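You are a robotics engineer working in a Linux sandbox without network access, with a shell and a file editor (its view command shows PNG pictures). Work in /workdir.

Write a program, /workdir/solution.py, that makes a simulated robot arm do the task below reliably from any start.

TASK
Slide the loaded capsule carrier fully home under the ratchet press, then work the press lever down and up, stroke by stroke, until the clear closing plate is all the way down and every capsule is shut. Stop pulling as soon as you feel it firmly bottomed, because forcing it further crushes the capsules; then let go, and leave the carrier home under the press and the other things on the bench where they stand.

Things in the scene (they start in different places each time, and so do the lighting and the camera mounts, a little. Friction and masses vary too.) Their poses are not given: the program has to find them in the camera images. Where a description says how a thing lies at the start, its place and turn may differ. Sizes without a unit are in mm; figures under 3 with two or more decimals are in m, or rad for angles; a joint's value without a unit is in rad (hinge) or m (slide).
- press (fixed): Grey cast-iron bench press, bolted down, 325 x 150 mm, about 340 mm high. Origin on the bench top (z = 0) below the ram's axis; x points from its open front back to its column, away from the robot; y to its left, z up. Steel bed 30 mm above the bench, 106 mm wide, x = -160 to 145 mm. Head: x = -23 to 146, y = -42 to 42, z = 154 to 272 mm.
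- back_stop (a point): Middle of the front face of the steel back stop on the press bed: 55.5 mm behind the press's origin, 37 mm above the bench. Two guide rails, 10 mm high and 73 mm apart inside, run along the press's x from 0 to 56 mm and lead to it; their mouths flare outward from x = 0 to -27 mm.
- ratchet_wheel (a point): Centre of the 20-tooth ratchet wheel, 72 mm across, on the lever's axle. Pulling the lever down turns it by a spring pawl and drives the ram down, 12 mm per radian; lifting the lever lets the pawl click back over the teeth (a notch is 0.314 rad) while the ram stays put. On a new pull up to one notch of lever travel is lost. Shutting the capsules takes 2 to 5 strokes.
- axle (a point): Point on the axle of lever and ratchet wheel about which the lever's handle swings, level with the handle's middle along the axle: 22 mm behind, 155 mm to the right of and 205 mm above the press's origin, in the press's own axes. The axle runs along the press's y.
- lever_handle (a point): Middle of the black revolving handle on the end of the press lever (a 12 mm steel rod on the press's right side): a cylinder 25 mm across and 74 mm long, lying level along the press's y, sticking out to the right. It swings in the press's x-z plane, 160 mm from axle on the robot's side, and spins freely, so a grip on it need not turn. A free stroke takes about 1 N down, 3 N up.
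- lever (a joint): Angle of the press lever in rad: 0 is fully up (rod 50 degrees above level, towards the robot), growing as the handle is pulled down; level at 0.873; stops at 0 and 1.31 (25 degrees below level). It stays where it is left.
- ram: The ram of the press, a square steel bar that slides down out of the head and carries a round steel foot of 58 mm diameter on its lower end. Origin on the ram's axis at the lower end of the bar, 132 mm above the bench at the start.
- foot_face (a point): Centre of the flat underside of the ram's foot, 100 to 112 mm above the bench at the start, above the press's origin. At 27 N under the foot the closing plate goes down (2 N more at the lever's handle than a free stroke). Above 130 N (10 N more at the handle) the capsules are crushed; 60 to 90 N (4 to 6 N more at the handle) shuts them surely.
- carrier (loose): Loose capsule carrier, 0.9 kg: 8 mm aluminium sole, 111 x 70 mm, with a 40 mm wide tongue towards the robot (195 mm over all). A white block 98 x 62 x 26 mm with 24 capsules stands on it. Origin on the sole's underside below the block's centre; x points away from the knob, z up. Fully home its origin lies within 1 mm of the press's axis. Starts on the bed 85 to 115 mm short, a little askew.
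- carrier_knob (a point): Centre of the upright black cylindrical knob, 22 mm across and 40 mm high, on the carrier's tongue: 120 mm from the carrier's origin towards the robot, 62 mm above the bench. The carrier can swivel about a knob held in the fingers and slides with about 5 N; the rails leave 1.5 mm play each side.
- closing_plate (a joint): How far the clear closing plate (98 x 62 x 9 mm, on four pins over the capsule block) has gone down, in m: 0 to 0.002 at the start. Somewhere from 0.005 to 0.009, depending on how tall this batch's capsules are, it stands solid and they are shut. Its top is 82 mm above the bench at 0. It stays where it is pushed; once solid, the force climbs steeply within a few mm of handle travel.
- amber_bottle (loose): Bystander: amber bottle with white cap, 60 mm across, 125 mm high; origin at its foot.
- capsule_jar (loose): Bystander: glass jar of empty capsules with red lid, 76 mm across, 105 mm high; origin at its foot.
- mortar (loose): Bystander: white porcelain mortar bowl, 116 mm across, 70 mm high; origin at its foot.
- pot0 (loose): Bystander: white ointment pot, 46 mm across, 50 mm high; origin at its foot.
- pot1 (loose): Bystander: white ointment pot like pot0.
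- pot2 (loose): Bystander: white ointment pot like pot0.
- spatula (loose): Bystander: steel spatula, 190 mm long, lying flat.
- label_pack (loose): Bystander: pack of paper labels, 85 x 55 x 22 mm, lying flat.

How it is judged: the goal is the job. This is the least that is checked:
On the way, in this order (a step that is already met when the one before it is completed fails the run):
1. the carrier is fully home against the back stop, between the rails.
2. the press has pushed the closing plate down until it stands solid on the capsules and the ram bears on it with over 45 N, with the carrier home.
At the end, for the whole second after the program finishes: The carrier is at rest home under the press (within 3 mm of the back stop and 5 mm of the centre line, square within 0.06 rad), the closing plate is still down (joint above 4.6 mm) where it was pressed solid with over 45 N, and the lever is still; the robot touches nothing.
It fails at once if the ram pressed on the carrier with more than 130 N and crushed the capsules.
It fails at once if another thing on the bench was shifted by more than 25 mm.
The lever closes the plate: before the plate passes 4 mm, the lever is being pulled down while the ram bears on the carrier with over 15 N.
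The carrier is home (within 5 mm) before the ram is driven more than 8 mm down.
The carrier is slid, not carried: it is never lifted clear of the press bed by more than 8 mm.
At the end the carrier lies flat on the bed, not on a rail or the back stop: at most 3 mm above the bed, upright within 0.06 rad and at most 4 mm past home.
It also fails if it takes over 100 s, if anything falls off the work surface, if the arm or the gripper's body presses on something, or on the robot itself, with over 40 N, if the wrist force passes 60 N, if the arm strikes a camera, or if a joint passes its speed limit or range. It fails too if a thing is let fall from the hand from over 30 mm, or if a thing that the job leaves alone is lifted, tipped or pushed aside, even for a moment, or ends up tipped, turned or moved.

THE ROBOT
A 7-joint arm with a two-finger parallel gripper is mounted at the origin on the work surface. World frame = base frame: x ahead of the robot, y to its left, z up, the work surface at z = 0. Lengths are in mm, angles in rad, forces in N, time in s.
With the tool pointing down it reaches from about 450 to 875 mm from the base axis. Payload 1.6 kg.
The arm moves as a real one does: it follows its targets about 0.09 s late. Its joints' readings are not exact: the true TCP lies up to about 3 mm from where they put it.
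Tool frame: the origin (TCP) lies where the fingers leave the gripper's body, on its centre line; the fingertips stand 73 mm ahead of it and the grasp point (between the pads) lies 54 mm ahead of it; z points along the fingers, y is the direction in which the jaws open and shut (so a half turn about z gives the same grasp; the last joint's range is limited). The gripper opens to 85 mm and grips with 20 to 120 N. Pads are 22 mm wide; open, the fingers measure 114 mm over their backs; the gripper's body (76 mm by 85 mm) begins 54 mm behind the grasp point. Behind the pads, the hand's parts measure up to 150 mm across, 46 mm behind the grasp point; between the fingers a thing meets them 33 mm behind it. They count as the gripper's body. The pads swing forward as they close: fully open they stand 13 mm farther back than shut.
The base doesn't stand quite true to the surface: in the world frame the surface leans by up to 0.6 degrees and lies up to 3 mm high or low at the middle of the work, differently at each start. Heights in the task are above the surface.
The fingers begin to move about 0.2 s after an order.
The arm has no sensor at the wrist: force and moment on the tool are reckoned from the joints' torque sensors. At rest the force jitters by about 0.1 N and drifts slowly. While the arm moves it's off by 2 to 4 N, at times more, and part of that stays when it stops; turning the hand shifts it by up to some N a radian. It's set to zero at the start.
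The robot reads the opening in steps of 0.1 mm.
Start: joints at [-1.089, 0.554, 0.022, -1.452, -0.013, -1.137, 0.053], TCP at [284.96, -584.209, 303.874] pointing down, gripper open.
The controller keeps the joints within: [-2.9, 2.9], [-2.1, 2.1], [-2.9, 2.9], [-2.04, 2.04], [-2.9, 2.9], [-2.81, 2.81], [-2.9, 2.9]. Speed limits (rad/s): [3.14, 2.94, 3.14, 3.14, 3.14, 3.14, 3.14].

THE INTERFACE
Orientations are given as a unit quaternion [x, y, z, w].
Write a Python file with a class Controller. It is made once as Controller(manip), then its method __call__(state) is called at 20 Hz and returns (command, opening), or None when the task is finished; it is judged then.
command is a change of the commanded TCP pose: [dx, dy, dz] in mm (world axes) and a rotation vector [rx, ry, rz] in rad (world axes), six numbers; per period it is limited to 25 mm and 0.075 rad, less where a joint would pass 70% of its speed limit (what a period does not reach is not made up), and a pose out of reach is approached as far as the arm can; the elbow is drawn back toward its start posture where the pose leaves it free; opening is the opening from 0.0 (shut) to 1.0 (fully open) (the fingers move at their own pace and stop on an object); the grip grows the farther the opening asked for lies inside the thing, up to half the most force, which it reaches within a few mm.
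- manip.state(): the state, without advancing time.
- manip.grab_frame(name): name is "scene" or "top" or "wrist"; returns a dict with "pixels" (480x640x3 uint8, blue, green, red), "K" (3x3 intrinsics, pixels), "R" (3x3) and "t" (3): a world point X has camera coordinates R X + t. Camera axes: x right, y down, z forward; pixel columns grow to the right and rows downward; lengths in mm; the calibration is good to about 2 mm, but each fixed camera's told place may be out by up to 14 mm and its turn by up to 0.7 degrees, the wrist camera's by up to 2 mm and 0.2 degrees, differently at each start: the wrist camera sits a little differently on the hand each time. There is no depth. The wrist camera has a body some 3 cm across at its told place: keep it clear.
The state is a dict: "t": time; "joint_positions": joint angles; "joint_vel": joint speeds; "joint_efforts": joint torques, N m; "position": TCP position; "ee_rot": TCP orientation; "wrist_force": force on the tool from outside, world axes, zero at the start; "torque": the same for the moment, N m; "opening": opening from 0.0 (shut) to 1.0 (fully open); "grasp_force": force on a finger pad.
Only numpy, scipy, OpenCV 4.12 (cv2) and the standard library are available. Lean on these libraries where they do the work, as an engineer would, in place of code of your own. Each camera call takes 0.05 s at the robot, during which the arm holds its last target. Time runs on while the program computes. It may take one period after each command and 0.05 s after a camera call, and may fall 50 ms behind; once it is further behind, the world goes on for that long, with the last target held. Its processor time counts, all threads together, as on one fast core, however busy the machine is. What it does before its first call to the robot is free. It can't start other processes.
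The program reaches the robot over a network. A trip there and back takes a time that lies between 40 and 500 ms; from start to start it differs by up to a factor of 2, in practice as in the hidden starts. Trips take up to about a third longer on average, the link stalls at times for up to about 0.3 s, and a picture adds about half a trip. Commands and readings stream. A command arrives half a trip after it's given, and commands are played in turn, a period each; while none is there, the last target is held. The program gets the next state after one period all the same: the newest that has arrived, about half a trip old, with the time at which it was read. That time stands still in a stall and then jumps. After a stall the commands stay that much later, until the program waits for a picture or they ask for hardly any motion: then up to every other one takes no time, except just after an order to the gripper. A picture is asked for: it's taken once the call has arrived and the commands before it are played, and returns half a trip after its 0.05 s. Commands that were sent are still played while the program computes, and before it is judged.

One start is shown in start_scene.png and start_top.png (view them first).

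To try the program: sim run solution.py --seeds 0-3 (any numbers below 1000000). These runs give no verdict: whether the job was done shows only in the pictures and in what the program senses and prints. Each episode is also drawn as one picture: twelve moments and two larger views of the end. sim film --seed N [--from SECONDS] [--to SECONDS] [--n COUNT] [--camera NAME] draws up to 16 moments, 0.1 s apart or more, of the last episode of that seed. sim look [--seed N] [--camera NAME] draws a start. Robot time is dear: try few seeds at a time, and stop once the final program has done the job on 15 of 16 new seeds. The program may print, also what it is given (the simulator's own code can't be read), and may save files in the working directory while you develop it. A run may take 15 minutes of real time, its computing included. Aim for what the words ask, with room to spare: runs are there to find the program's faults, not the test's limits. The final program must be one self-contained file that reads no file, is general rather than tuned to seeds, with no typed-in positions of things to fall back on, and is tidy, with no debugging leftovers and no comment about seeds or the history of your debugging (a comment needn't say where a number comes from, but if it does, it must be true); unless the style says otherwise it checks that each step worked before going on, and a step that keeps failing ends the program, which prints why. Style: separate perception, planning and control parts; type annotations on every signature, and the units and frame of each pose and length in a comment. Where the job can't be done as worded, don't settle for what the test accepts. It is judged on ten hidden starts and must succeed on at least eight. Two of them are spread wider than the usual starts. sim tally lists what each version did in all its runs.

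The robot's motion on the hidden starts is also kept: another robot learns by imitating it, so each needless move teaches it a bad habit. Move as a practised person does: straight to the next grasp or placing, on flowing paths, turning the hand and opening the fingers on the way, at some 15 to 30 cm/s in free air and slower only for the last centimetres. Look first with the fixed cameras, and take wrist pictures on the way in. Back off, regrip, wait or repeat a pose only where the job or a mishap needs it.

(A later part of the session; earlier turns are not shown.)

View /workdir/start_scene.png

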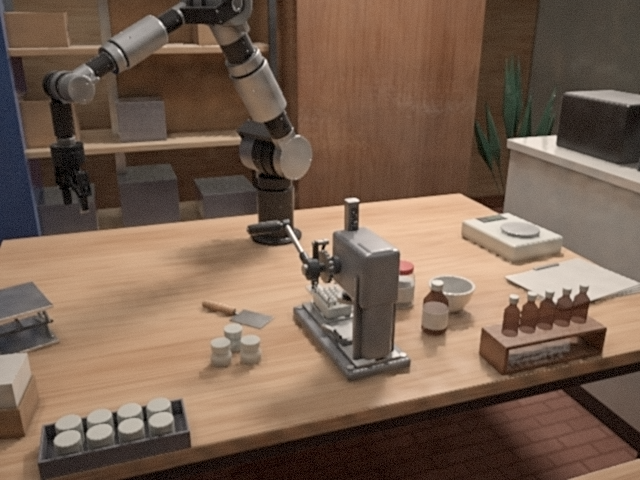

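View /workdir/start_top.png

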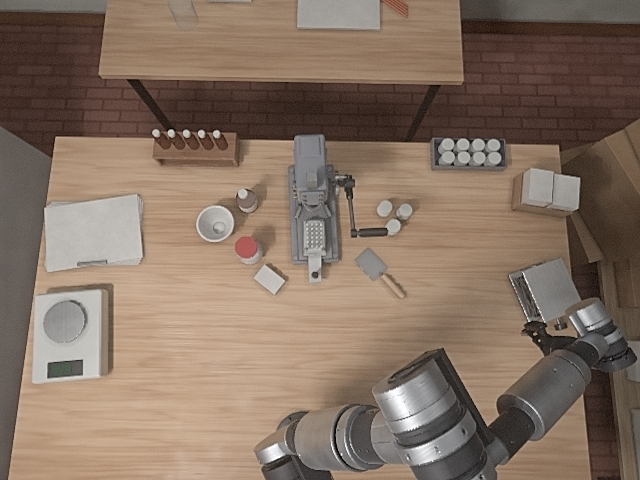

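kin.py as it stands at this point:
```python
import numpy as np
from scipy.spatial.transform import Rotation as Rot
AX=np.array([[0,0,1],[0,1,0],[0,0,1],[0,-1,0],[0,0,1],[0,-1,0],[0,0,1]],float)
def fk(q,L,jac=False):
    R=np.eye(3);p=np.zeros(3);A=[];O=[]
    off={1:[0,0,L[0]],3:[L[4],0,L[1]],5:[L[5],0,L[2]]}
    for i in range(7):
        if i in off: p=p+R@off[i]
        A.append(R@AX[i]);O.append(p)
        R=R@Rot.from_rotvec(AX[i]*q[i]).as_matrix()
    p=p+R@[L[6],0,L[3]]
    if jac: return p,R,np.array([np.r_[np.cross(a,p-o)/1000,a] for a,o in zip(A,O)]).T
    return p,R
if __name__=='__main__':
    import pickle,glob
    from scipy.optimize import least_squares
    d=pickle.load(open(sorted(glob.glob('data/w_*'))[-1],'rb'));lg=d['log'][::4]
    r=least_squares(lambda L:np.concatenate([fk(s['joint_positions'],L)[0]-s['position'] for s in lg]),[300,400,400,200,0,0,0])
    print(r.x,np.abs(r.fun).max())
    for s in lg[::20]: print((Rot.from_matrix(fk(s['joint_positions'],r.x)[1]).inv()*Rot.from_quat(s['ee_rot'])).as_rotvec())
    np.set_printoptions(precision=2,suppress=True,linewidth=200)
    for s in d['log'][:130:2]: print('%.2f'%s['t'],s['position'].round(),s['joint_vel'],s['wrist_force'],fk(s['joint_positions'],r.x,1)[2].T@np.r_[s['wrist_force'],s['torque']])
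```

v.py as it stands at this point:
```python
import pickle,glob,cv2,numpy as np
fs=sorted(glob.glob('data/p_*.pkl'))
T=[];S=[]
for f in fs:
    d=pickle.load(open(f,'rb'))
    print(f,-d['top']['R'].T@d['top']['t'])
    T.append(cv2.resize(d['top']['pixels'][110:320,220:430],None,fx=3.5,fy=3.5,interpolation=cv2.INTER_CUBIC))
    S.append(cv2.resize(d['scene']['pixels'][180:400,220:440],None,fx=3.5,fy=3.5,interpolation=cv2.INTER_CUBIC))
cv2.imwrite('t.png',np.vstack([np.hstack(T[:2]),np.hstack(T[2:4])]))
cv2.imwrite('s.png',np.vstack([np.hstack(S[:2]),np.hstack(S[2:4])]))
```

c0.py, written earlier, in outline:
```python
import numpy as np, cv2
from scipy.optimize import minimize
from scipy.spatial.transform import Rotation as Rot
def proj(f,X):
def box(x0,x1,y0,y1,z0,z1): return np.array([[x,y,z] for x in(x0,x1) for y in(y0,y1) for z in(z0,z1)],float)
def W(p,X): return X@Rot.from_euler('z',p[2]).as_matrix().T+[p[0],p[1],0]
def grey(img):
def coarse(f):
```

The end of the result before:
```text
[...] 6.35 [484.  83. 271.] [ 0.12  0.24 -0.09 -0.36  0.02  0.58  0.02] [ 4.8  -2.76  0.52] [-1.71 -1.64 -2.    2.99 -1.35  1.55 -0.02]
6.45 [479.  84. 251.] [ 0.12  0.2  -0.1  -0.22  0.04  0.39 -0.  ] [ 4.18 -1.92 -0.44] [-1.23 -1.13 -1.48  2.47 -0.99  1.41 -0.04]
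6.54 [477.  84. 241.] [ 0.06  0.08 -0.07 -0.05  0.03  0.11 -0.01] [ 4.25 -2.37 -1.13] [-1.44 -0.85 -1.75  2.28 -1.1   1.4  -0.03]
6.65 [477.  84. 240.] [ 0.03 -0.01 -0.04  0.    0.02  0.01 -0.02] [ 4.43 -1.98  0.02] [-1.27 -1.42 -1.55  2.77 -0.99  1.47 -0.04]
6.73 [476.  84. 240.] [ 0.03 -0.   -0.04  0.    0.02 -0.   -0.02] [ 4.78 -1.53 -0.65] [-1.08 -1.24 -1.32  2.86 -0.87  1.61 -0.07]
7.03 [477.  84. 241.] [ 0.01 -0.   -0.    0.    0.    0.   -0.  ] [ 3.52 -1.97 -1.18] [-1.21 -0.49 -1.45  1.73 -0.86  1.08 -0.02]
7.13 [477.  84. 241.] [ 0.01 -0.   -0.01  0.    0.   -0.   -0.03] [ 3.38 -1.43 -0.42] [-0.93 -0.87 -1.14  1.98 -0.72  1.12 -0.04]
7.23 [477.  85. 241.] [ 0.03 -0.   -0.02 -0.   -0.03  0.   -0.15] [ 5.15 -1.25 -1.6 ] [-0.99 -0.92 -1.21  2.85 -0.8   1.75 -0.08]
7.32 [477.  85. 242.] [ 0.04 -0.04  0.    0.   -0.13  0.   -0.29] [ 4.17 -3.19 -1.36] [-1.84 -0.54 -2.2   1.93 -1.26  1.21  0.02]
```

```bash
cd /workdir; cat > k2.py <<'E'
import pickle,glob,numpy as np
from kin import *
d=pickle.load(open(sorted(glob.glob('data/w_*'))[-1],'rb'));lg=d['log']
def Rs(q):
    R=np.eye(3);o=[R]
    for i in range(7): R=R@Rot.from_rotvec(AX[i]*q[i]).as_matrix();o.append(R)
    return o
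cols=[(0,2),(1,0),(1,1),(3,2),(3,0),(2,0),(3,1),(4,0),(5,2),(5,1),(5,0),(6,0),(7,2),(7,0),(7,1)]
A=np.vstack([np.array([R[i][:,j] for i,j in cols]).T for R in (Rs(s['joint_positions']) for s in lg)]);b=np.concatenate([s['position'] for s in lg])
x=np.linalg.lstsq(A,b,rcond=None)[0];print(list(zip(cols,x.round(2))),np.abs(A@x-b).max())
E
python3 k2.py
```

View /workdir/pics/film_5_0.png

```text
[((0, 2), np.float64(280.99)), ((1, 0), np.float64(-0.0)), ((1, 1), np.float64(82.68)), ((3, 2), np.float64(511.56)), ((3, 0), np.float64(0.0)), ((2, 0), np.float64(0.0)), ((3, 1), np.float64(-64.4)), ((4, 0), np.float64(-0.0)), ((5, 2), np.float64(417.25)), ((5, 1), np.float64(-45.9)), ((5, 0), np.float64(0.0)), ((6, 0), np.float64(0.0)), ((7, 2), np.float64(235.93)), ((7, 0), np.float64(-0.0)), ((7, 1), np.float64(-0.0))] 8.526512829121202e-13
```

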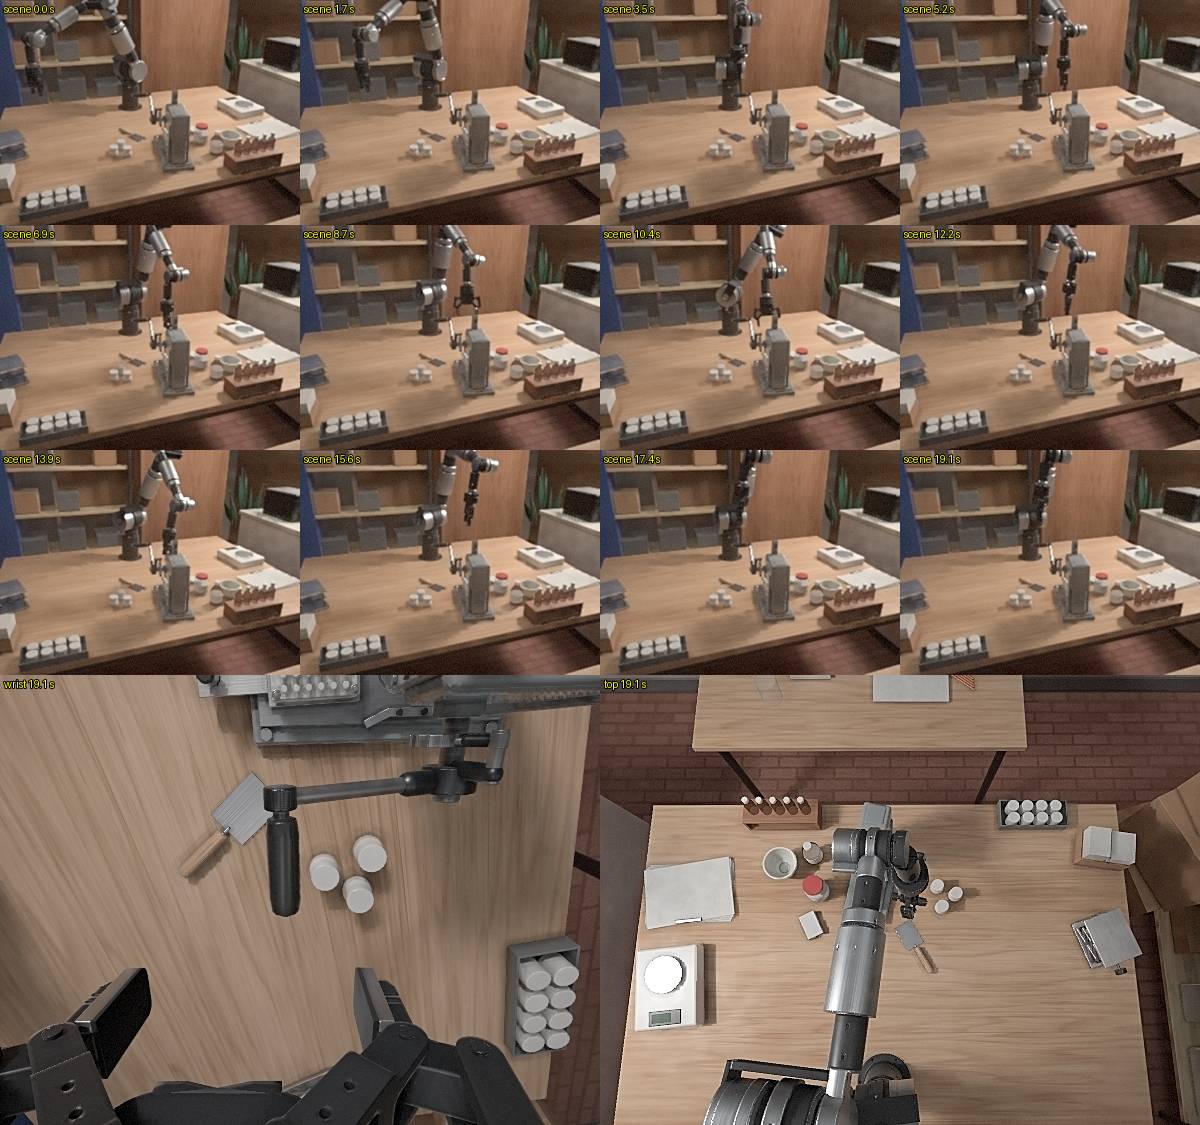

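```bash
cd /workdir; cat > v.py <<'E'
import pickle,glob,cv2,numpy as np
d=pickle.load(open(sorted(glob.glob('data/w_*'))[0],'rb'))
F=d['fr']
def up(im,k): return cv2.resize(np.clip(im*1.5,0,255).astype(np.uint8),None,fx=k,fy=k,interpolation=cv2.INTER_CUBIC)
cv2.imwrite('t.png',up(F[7]['pixels'][40:400,260:640],4))
cv2.imwrite('s.png',up(F[4]['pixels'][0:380,180:460],4))
cv2.imwrite('u.png',up(F[8]['pixels'][0:280,240:600],4))
for f in F: print(-f['R'].T@f['t'], Rot.from_quat(f['st']['ee_rot']).inv().apply(-f['R'].T@f['t']-f['st']['position']) if (Rot:=__import__('scipy.spatial.transform',fromlist=['R']).Rotation) else 0)
E
python3 v.py
```

View /workdir/t.png

View /workdir/s.png

View /workdir/u.png

```text
[ 413.67695315 -105.7956378   470.29839233] [ 78.89378981  20.91900917 -69.74093092]
[458.85485565   7.01561279 400.61388898] [ 78.87858322  20.84915742 -69.36018533]
[439.27820869  11.70085772 310.32266845] [ 78.79903768  20.98629989 -69.39665347]
[515.75261168  54.14639076 420.78014832] [ 78.86392808  20.90646399 -69.684087  ]
[505.02578057  57.58634488 363.27753602] [ 78.76199923  20.79359837 -69.76776949]
[530.87132851 163.16922851 412.75042583] [ 78.7681105   21.06549425 -69.75908385]
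[510.9565344  167.31759509 282.50968031] [ 78.7493549   20.95433639 -69.64472213]
[530.88289567 163.1022212  482.31530459] [ 78.82480448  21.04584407 -69.65452597]
[575.90421273  -4.71670894 532.49714856] [ 79.00844057  21.06839339 -69.66235557]
```

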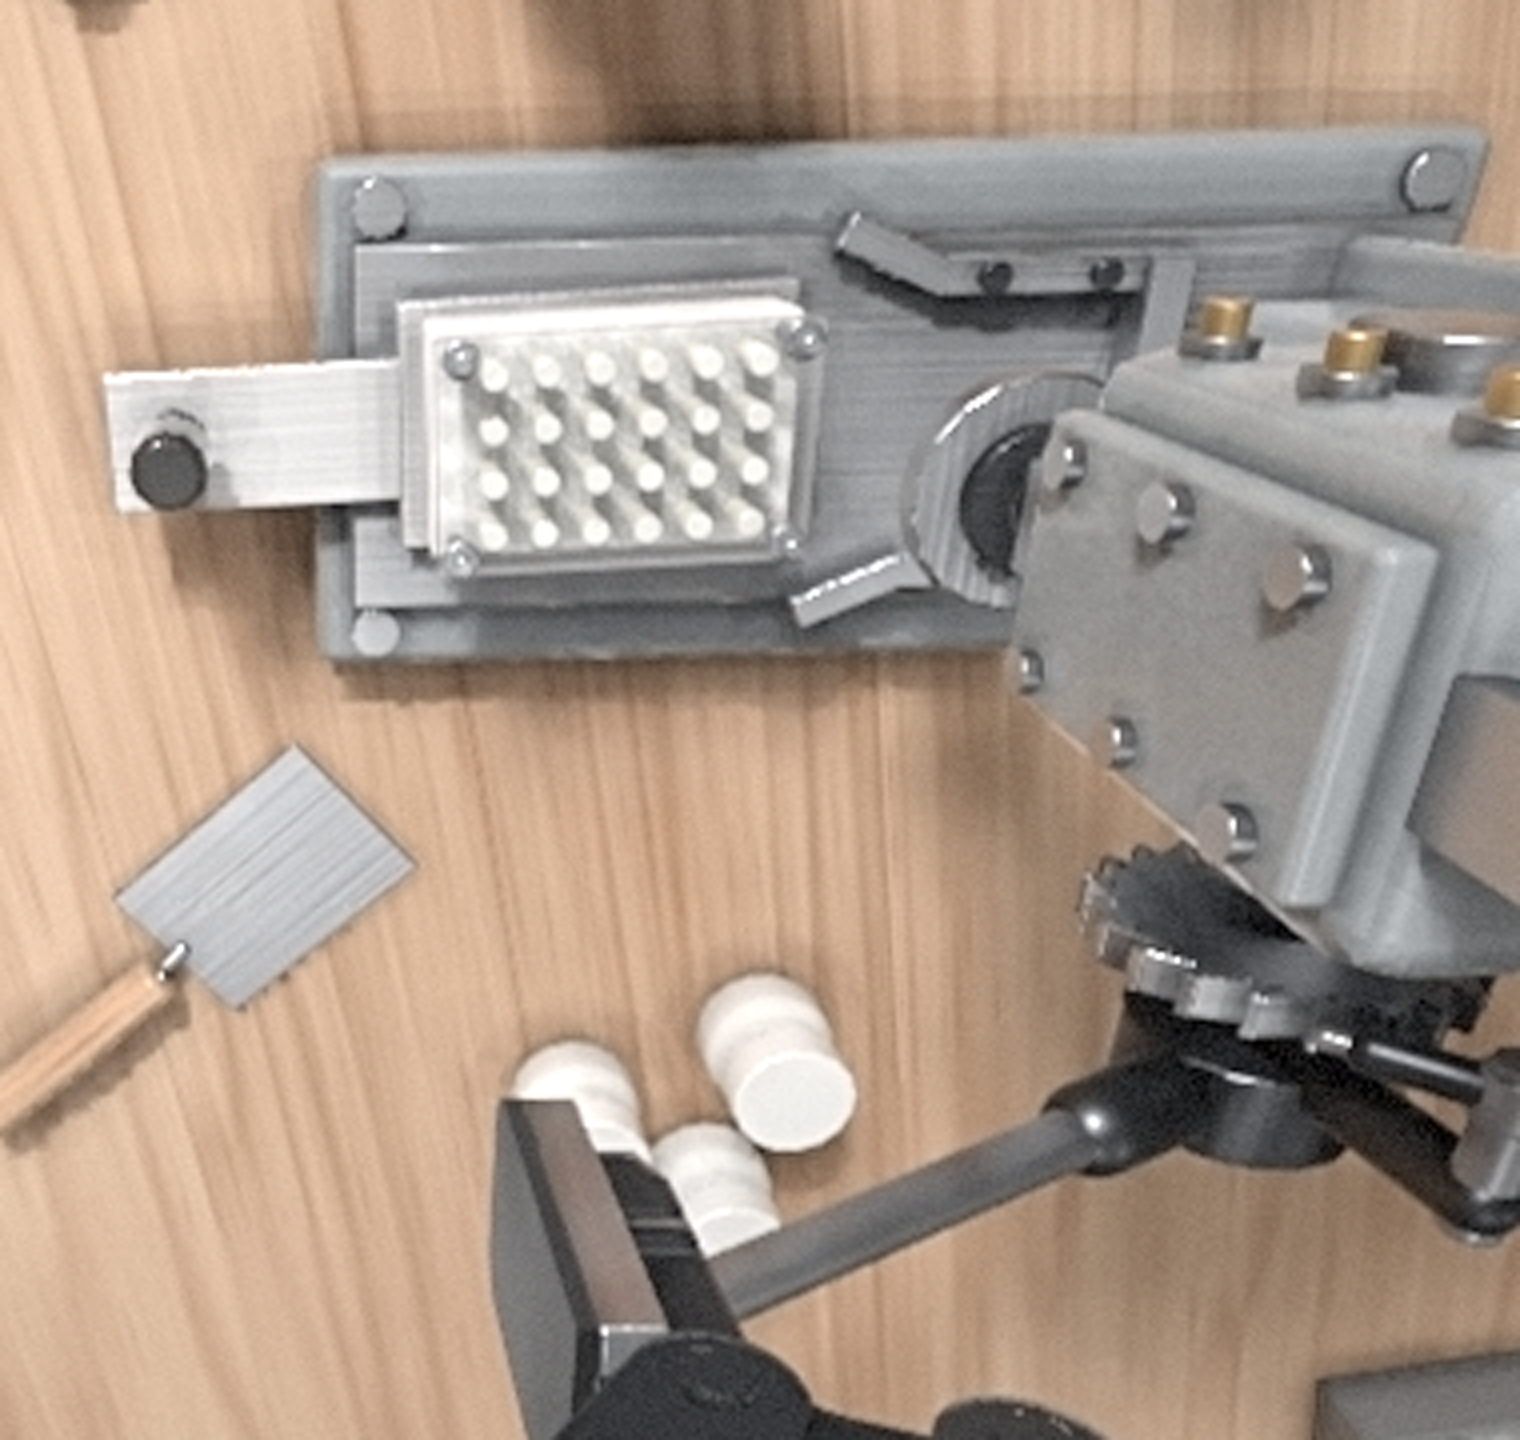

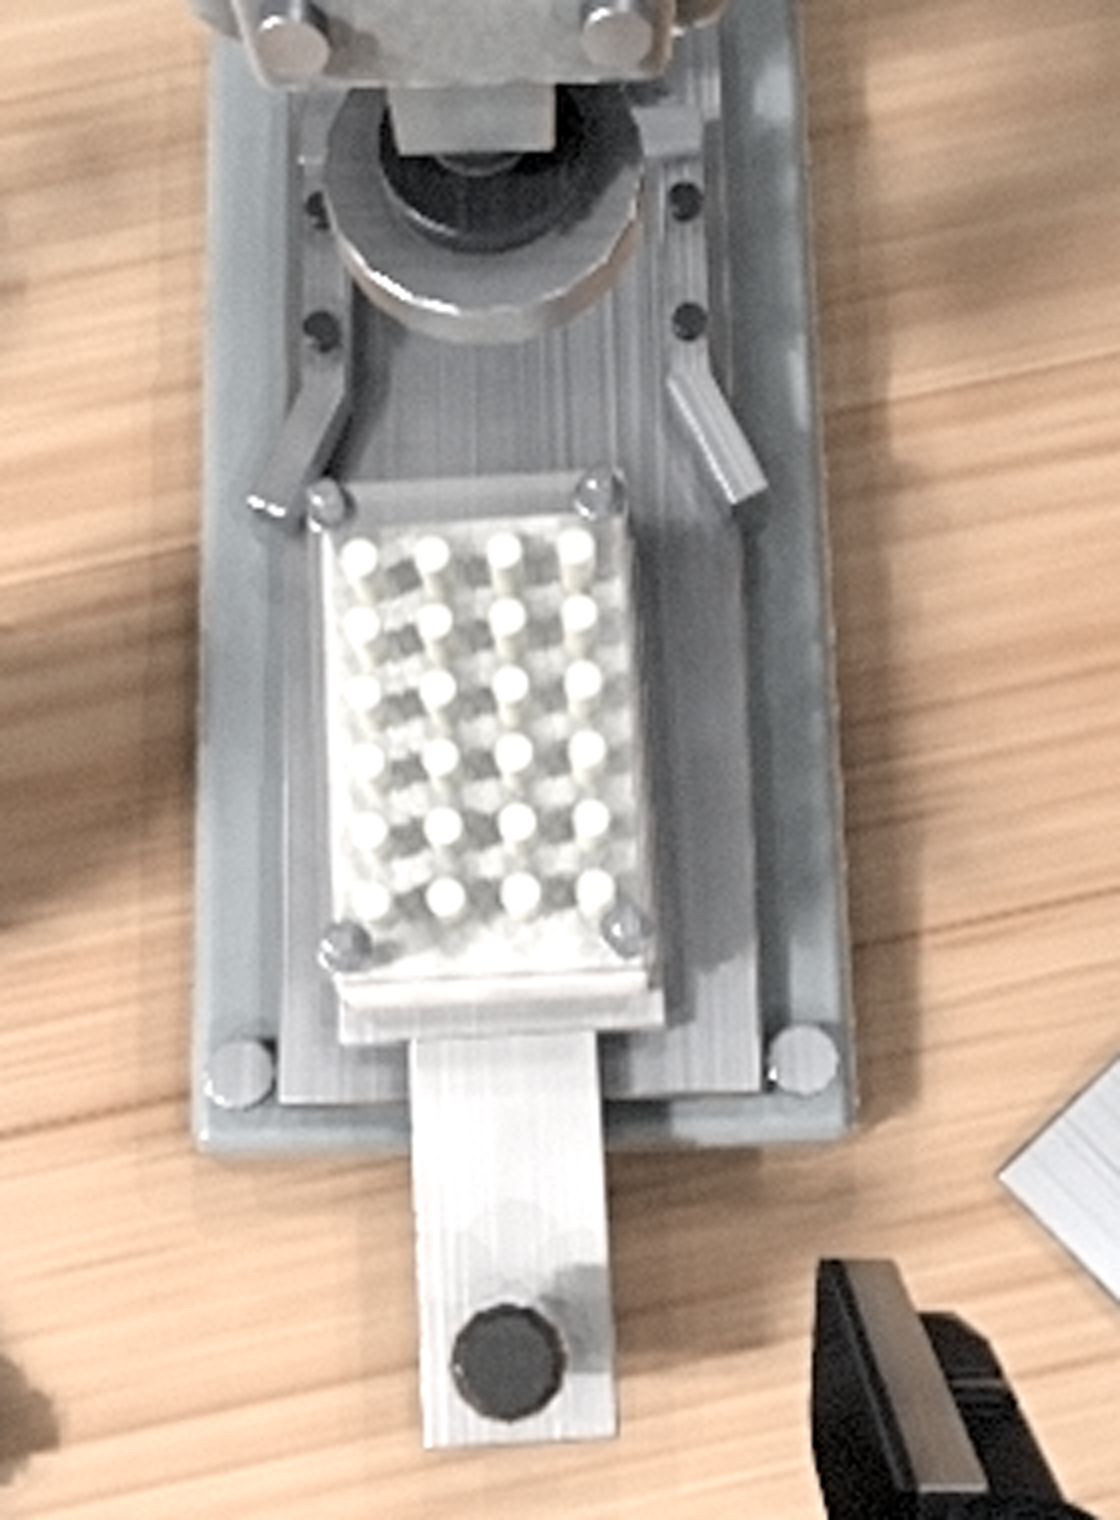

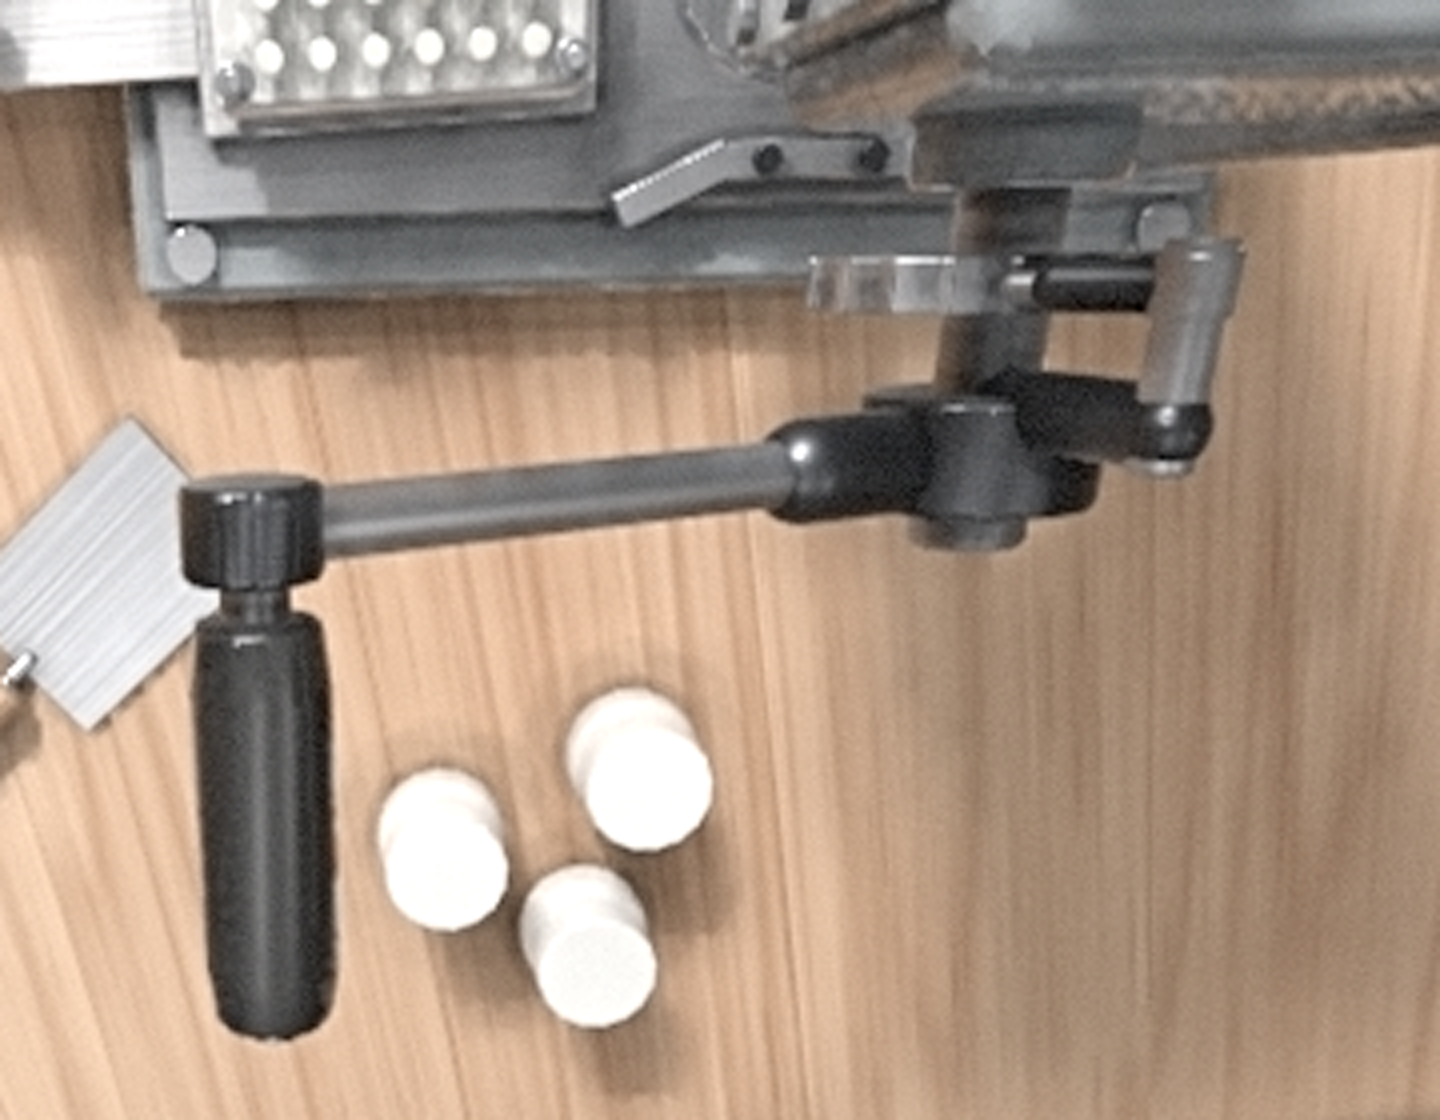

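```bash
cd /workdir; cat > tri.py <<'E'
import pickle,glob,cv2,numpy as np
from scipy.optimize import least_squares
from c0 import *
np.set_printoptions(precision=1,suppress=True)
d=pickle.load(open(sorted(glob.glob('data/w_*'))[0],'rb'));F=d['fr']
off={7:(260,40),4:(180,0),8:(240,0)}
pts=dict(bedFL={7:(356,245),4:(280,1103)},bedFR={7:(356,607),4:(762,1091),8:(166,219)},boltFL={7:(380,210),4:(240,1073)},boltFR={7:(376,634),4:(806,1058),8:(192,254)},
 L1={7:(995,276),4:(320,330)},L2={7:(1105,272),4:(316,207)},R1={4:(689,321),8:(767,157)},R2={4:(684,200),8:(873,155)},knob={7:(168,470),4:(507,1362)},tL={7:(106,375),4:(425,1447)},tR={7:(116,512),4:(618,1437)},
 cNL={7:(493,375),4:(370,900)},cNR={7:(490,536),4:(594,887),8:(266,56)},cFL={7:(757,357),4:(358,556)},cFR={7:(747,522),4:(575,548),8:(537,41)},cover={7:(1063,465),4:(292,42)},cover2={7:(1026,670),4:(617,35)})
X={}
for k,o in pts.items():
    r=least_squares(lambda x:np.concatenate([proj(F[v],x[None])[0]-((np.array(p)+.5)/4-.5+off[v]) for v,p in o.items()]),[600,0,30.]);X[k]=r.x;print(k,r.x,r.fun)
a=(X['bedFL']+X['bedFR'])/2;b=(X['L1']+X['L2']+X['R1']+X['R2'])/4;yaw=np.arctan2(*(b-a)[1::-1]);print(yaw,d['P'])
R=Rot.from_euler('z',yaw);o=a-R.apply([-160,0,30]);print(o)
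for k in X: print(k,R.inv().apply(X[k]-o))
O=[]
for v,p in ((7,(o[0],o[1],yaw)),(1,(o[0],o[1],yaw)),(0,(o[0],o[1],yaw)),(3,(o[0],o[1],yaw))):
    f=F[v];im=f['pixels'];g=cv2.cvtColor(np.clip(grey(im)*1500+40,0,255).astype(np.uint8),cv2.COLOR_GRAY2BGR)
    for P in PARTS+[box(-160,145,-53,53,30,30)]: cv2.polylines(g,[cv2.convexHull((proj(f,W(p,P)+[0,0,o[2]])*16).astype(np.int32))],True,(0,255,0),1,cv2.LINE_AA,4)
    O.append(g)
cv2.imwrite('t.png',cv2.resize(np.vstack([np.hstack(O[:2]),np.hstack(O[2:])]),None,fx=1.5,fy=1.5))
E
python3 tri.py
```

View /workdir/t.png

```text
bedFL [543.4 120.3  34.8] [-1.1 -0.1  0.1 -0.9]
bedFR [523.5  16.4  29.8] [-0.8 -0.5  1.  -0.4  0.2 -0.8]
boltFL [551.7 127.7  34.5] [-1.  -0.1  0.1 -0.8]
boltFR [528.5   5.4  28.1] [-0.3 -0.3  0.6 -0.1  0.2 -0.6]
L1 [709.   77.1  52.3] [-0.5 -0.4  0.2 -0.4]
L2 [736.   72.3  56. ] [-0.3 -0.2  0.1 -0.2]
R1 [695.4  -5.7  46.7] [ 1.3  0.4  0.5 -1.3]
R2 [724.3 -11.4  47.8] [ 1.6  0.5  0.5 -1.7]
knob [482.8  79.9  79.4] [-0.7  0.1 -0.  -0.5]
tL [467.4 102.4  43.9] [-1.3  0.2 -0.1 -0.9]
tR [460.6  63.6  43.1] [-0.6  0.1 -0.1 -0.4]
cNL [570.4  87.1  87.3] [-0.4 -0.1  0.1 -0.3]
cNR [564.1  44.9  83.4] [ 0.1 -0.2  1.3  0.3  0.3 -1.3]
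cFL [636.5  76.8  88.6] [ 0.5  0.3 -0.2  0.4]
cFR [632.   33.6  81.5] [ 0.2 -0.5  1.8  0.2  0.  -1.6]
cover [667.5  64.6 181. ] [-1.3 -1.3  0.7 -1. ]
cover2 [661.7  20.7 177.3] [-1.1 -1.4  0.7 -0.8]
-0.190581474911884 [691.4  37.5  -0.2]
[690.6  38.    2.3]
bedFL [-160.1   52.9   32.5]
bedFR [-159.9  -52.9   27.5]
boltFL [-153.4   61.8   32.2]
boltFR [-153.   -62.8   25.7]
L1 [10.7 41.8 49.9]
L2 [38.2 42.3 53.7]
R1 [ 13.  -42.   44.3]
R2 [ 42.4 -42.1  45.5]
knob [-211.9    1.7   77.1]
tL [-231.3   20.9   41.6]
tR [-230.6  -18.4   40.8]
cNL [-127.2   25.5   85. ]
cNR [-125.5  -17.2   81.1]
cFL [-60.4  27.8  86.2]
cFR [-56.7 -15.5  79.2]
cover [-27.7  21.7 178.6]
cover2 [-25.  -22.5 174.9]
```

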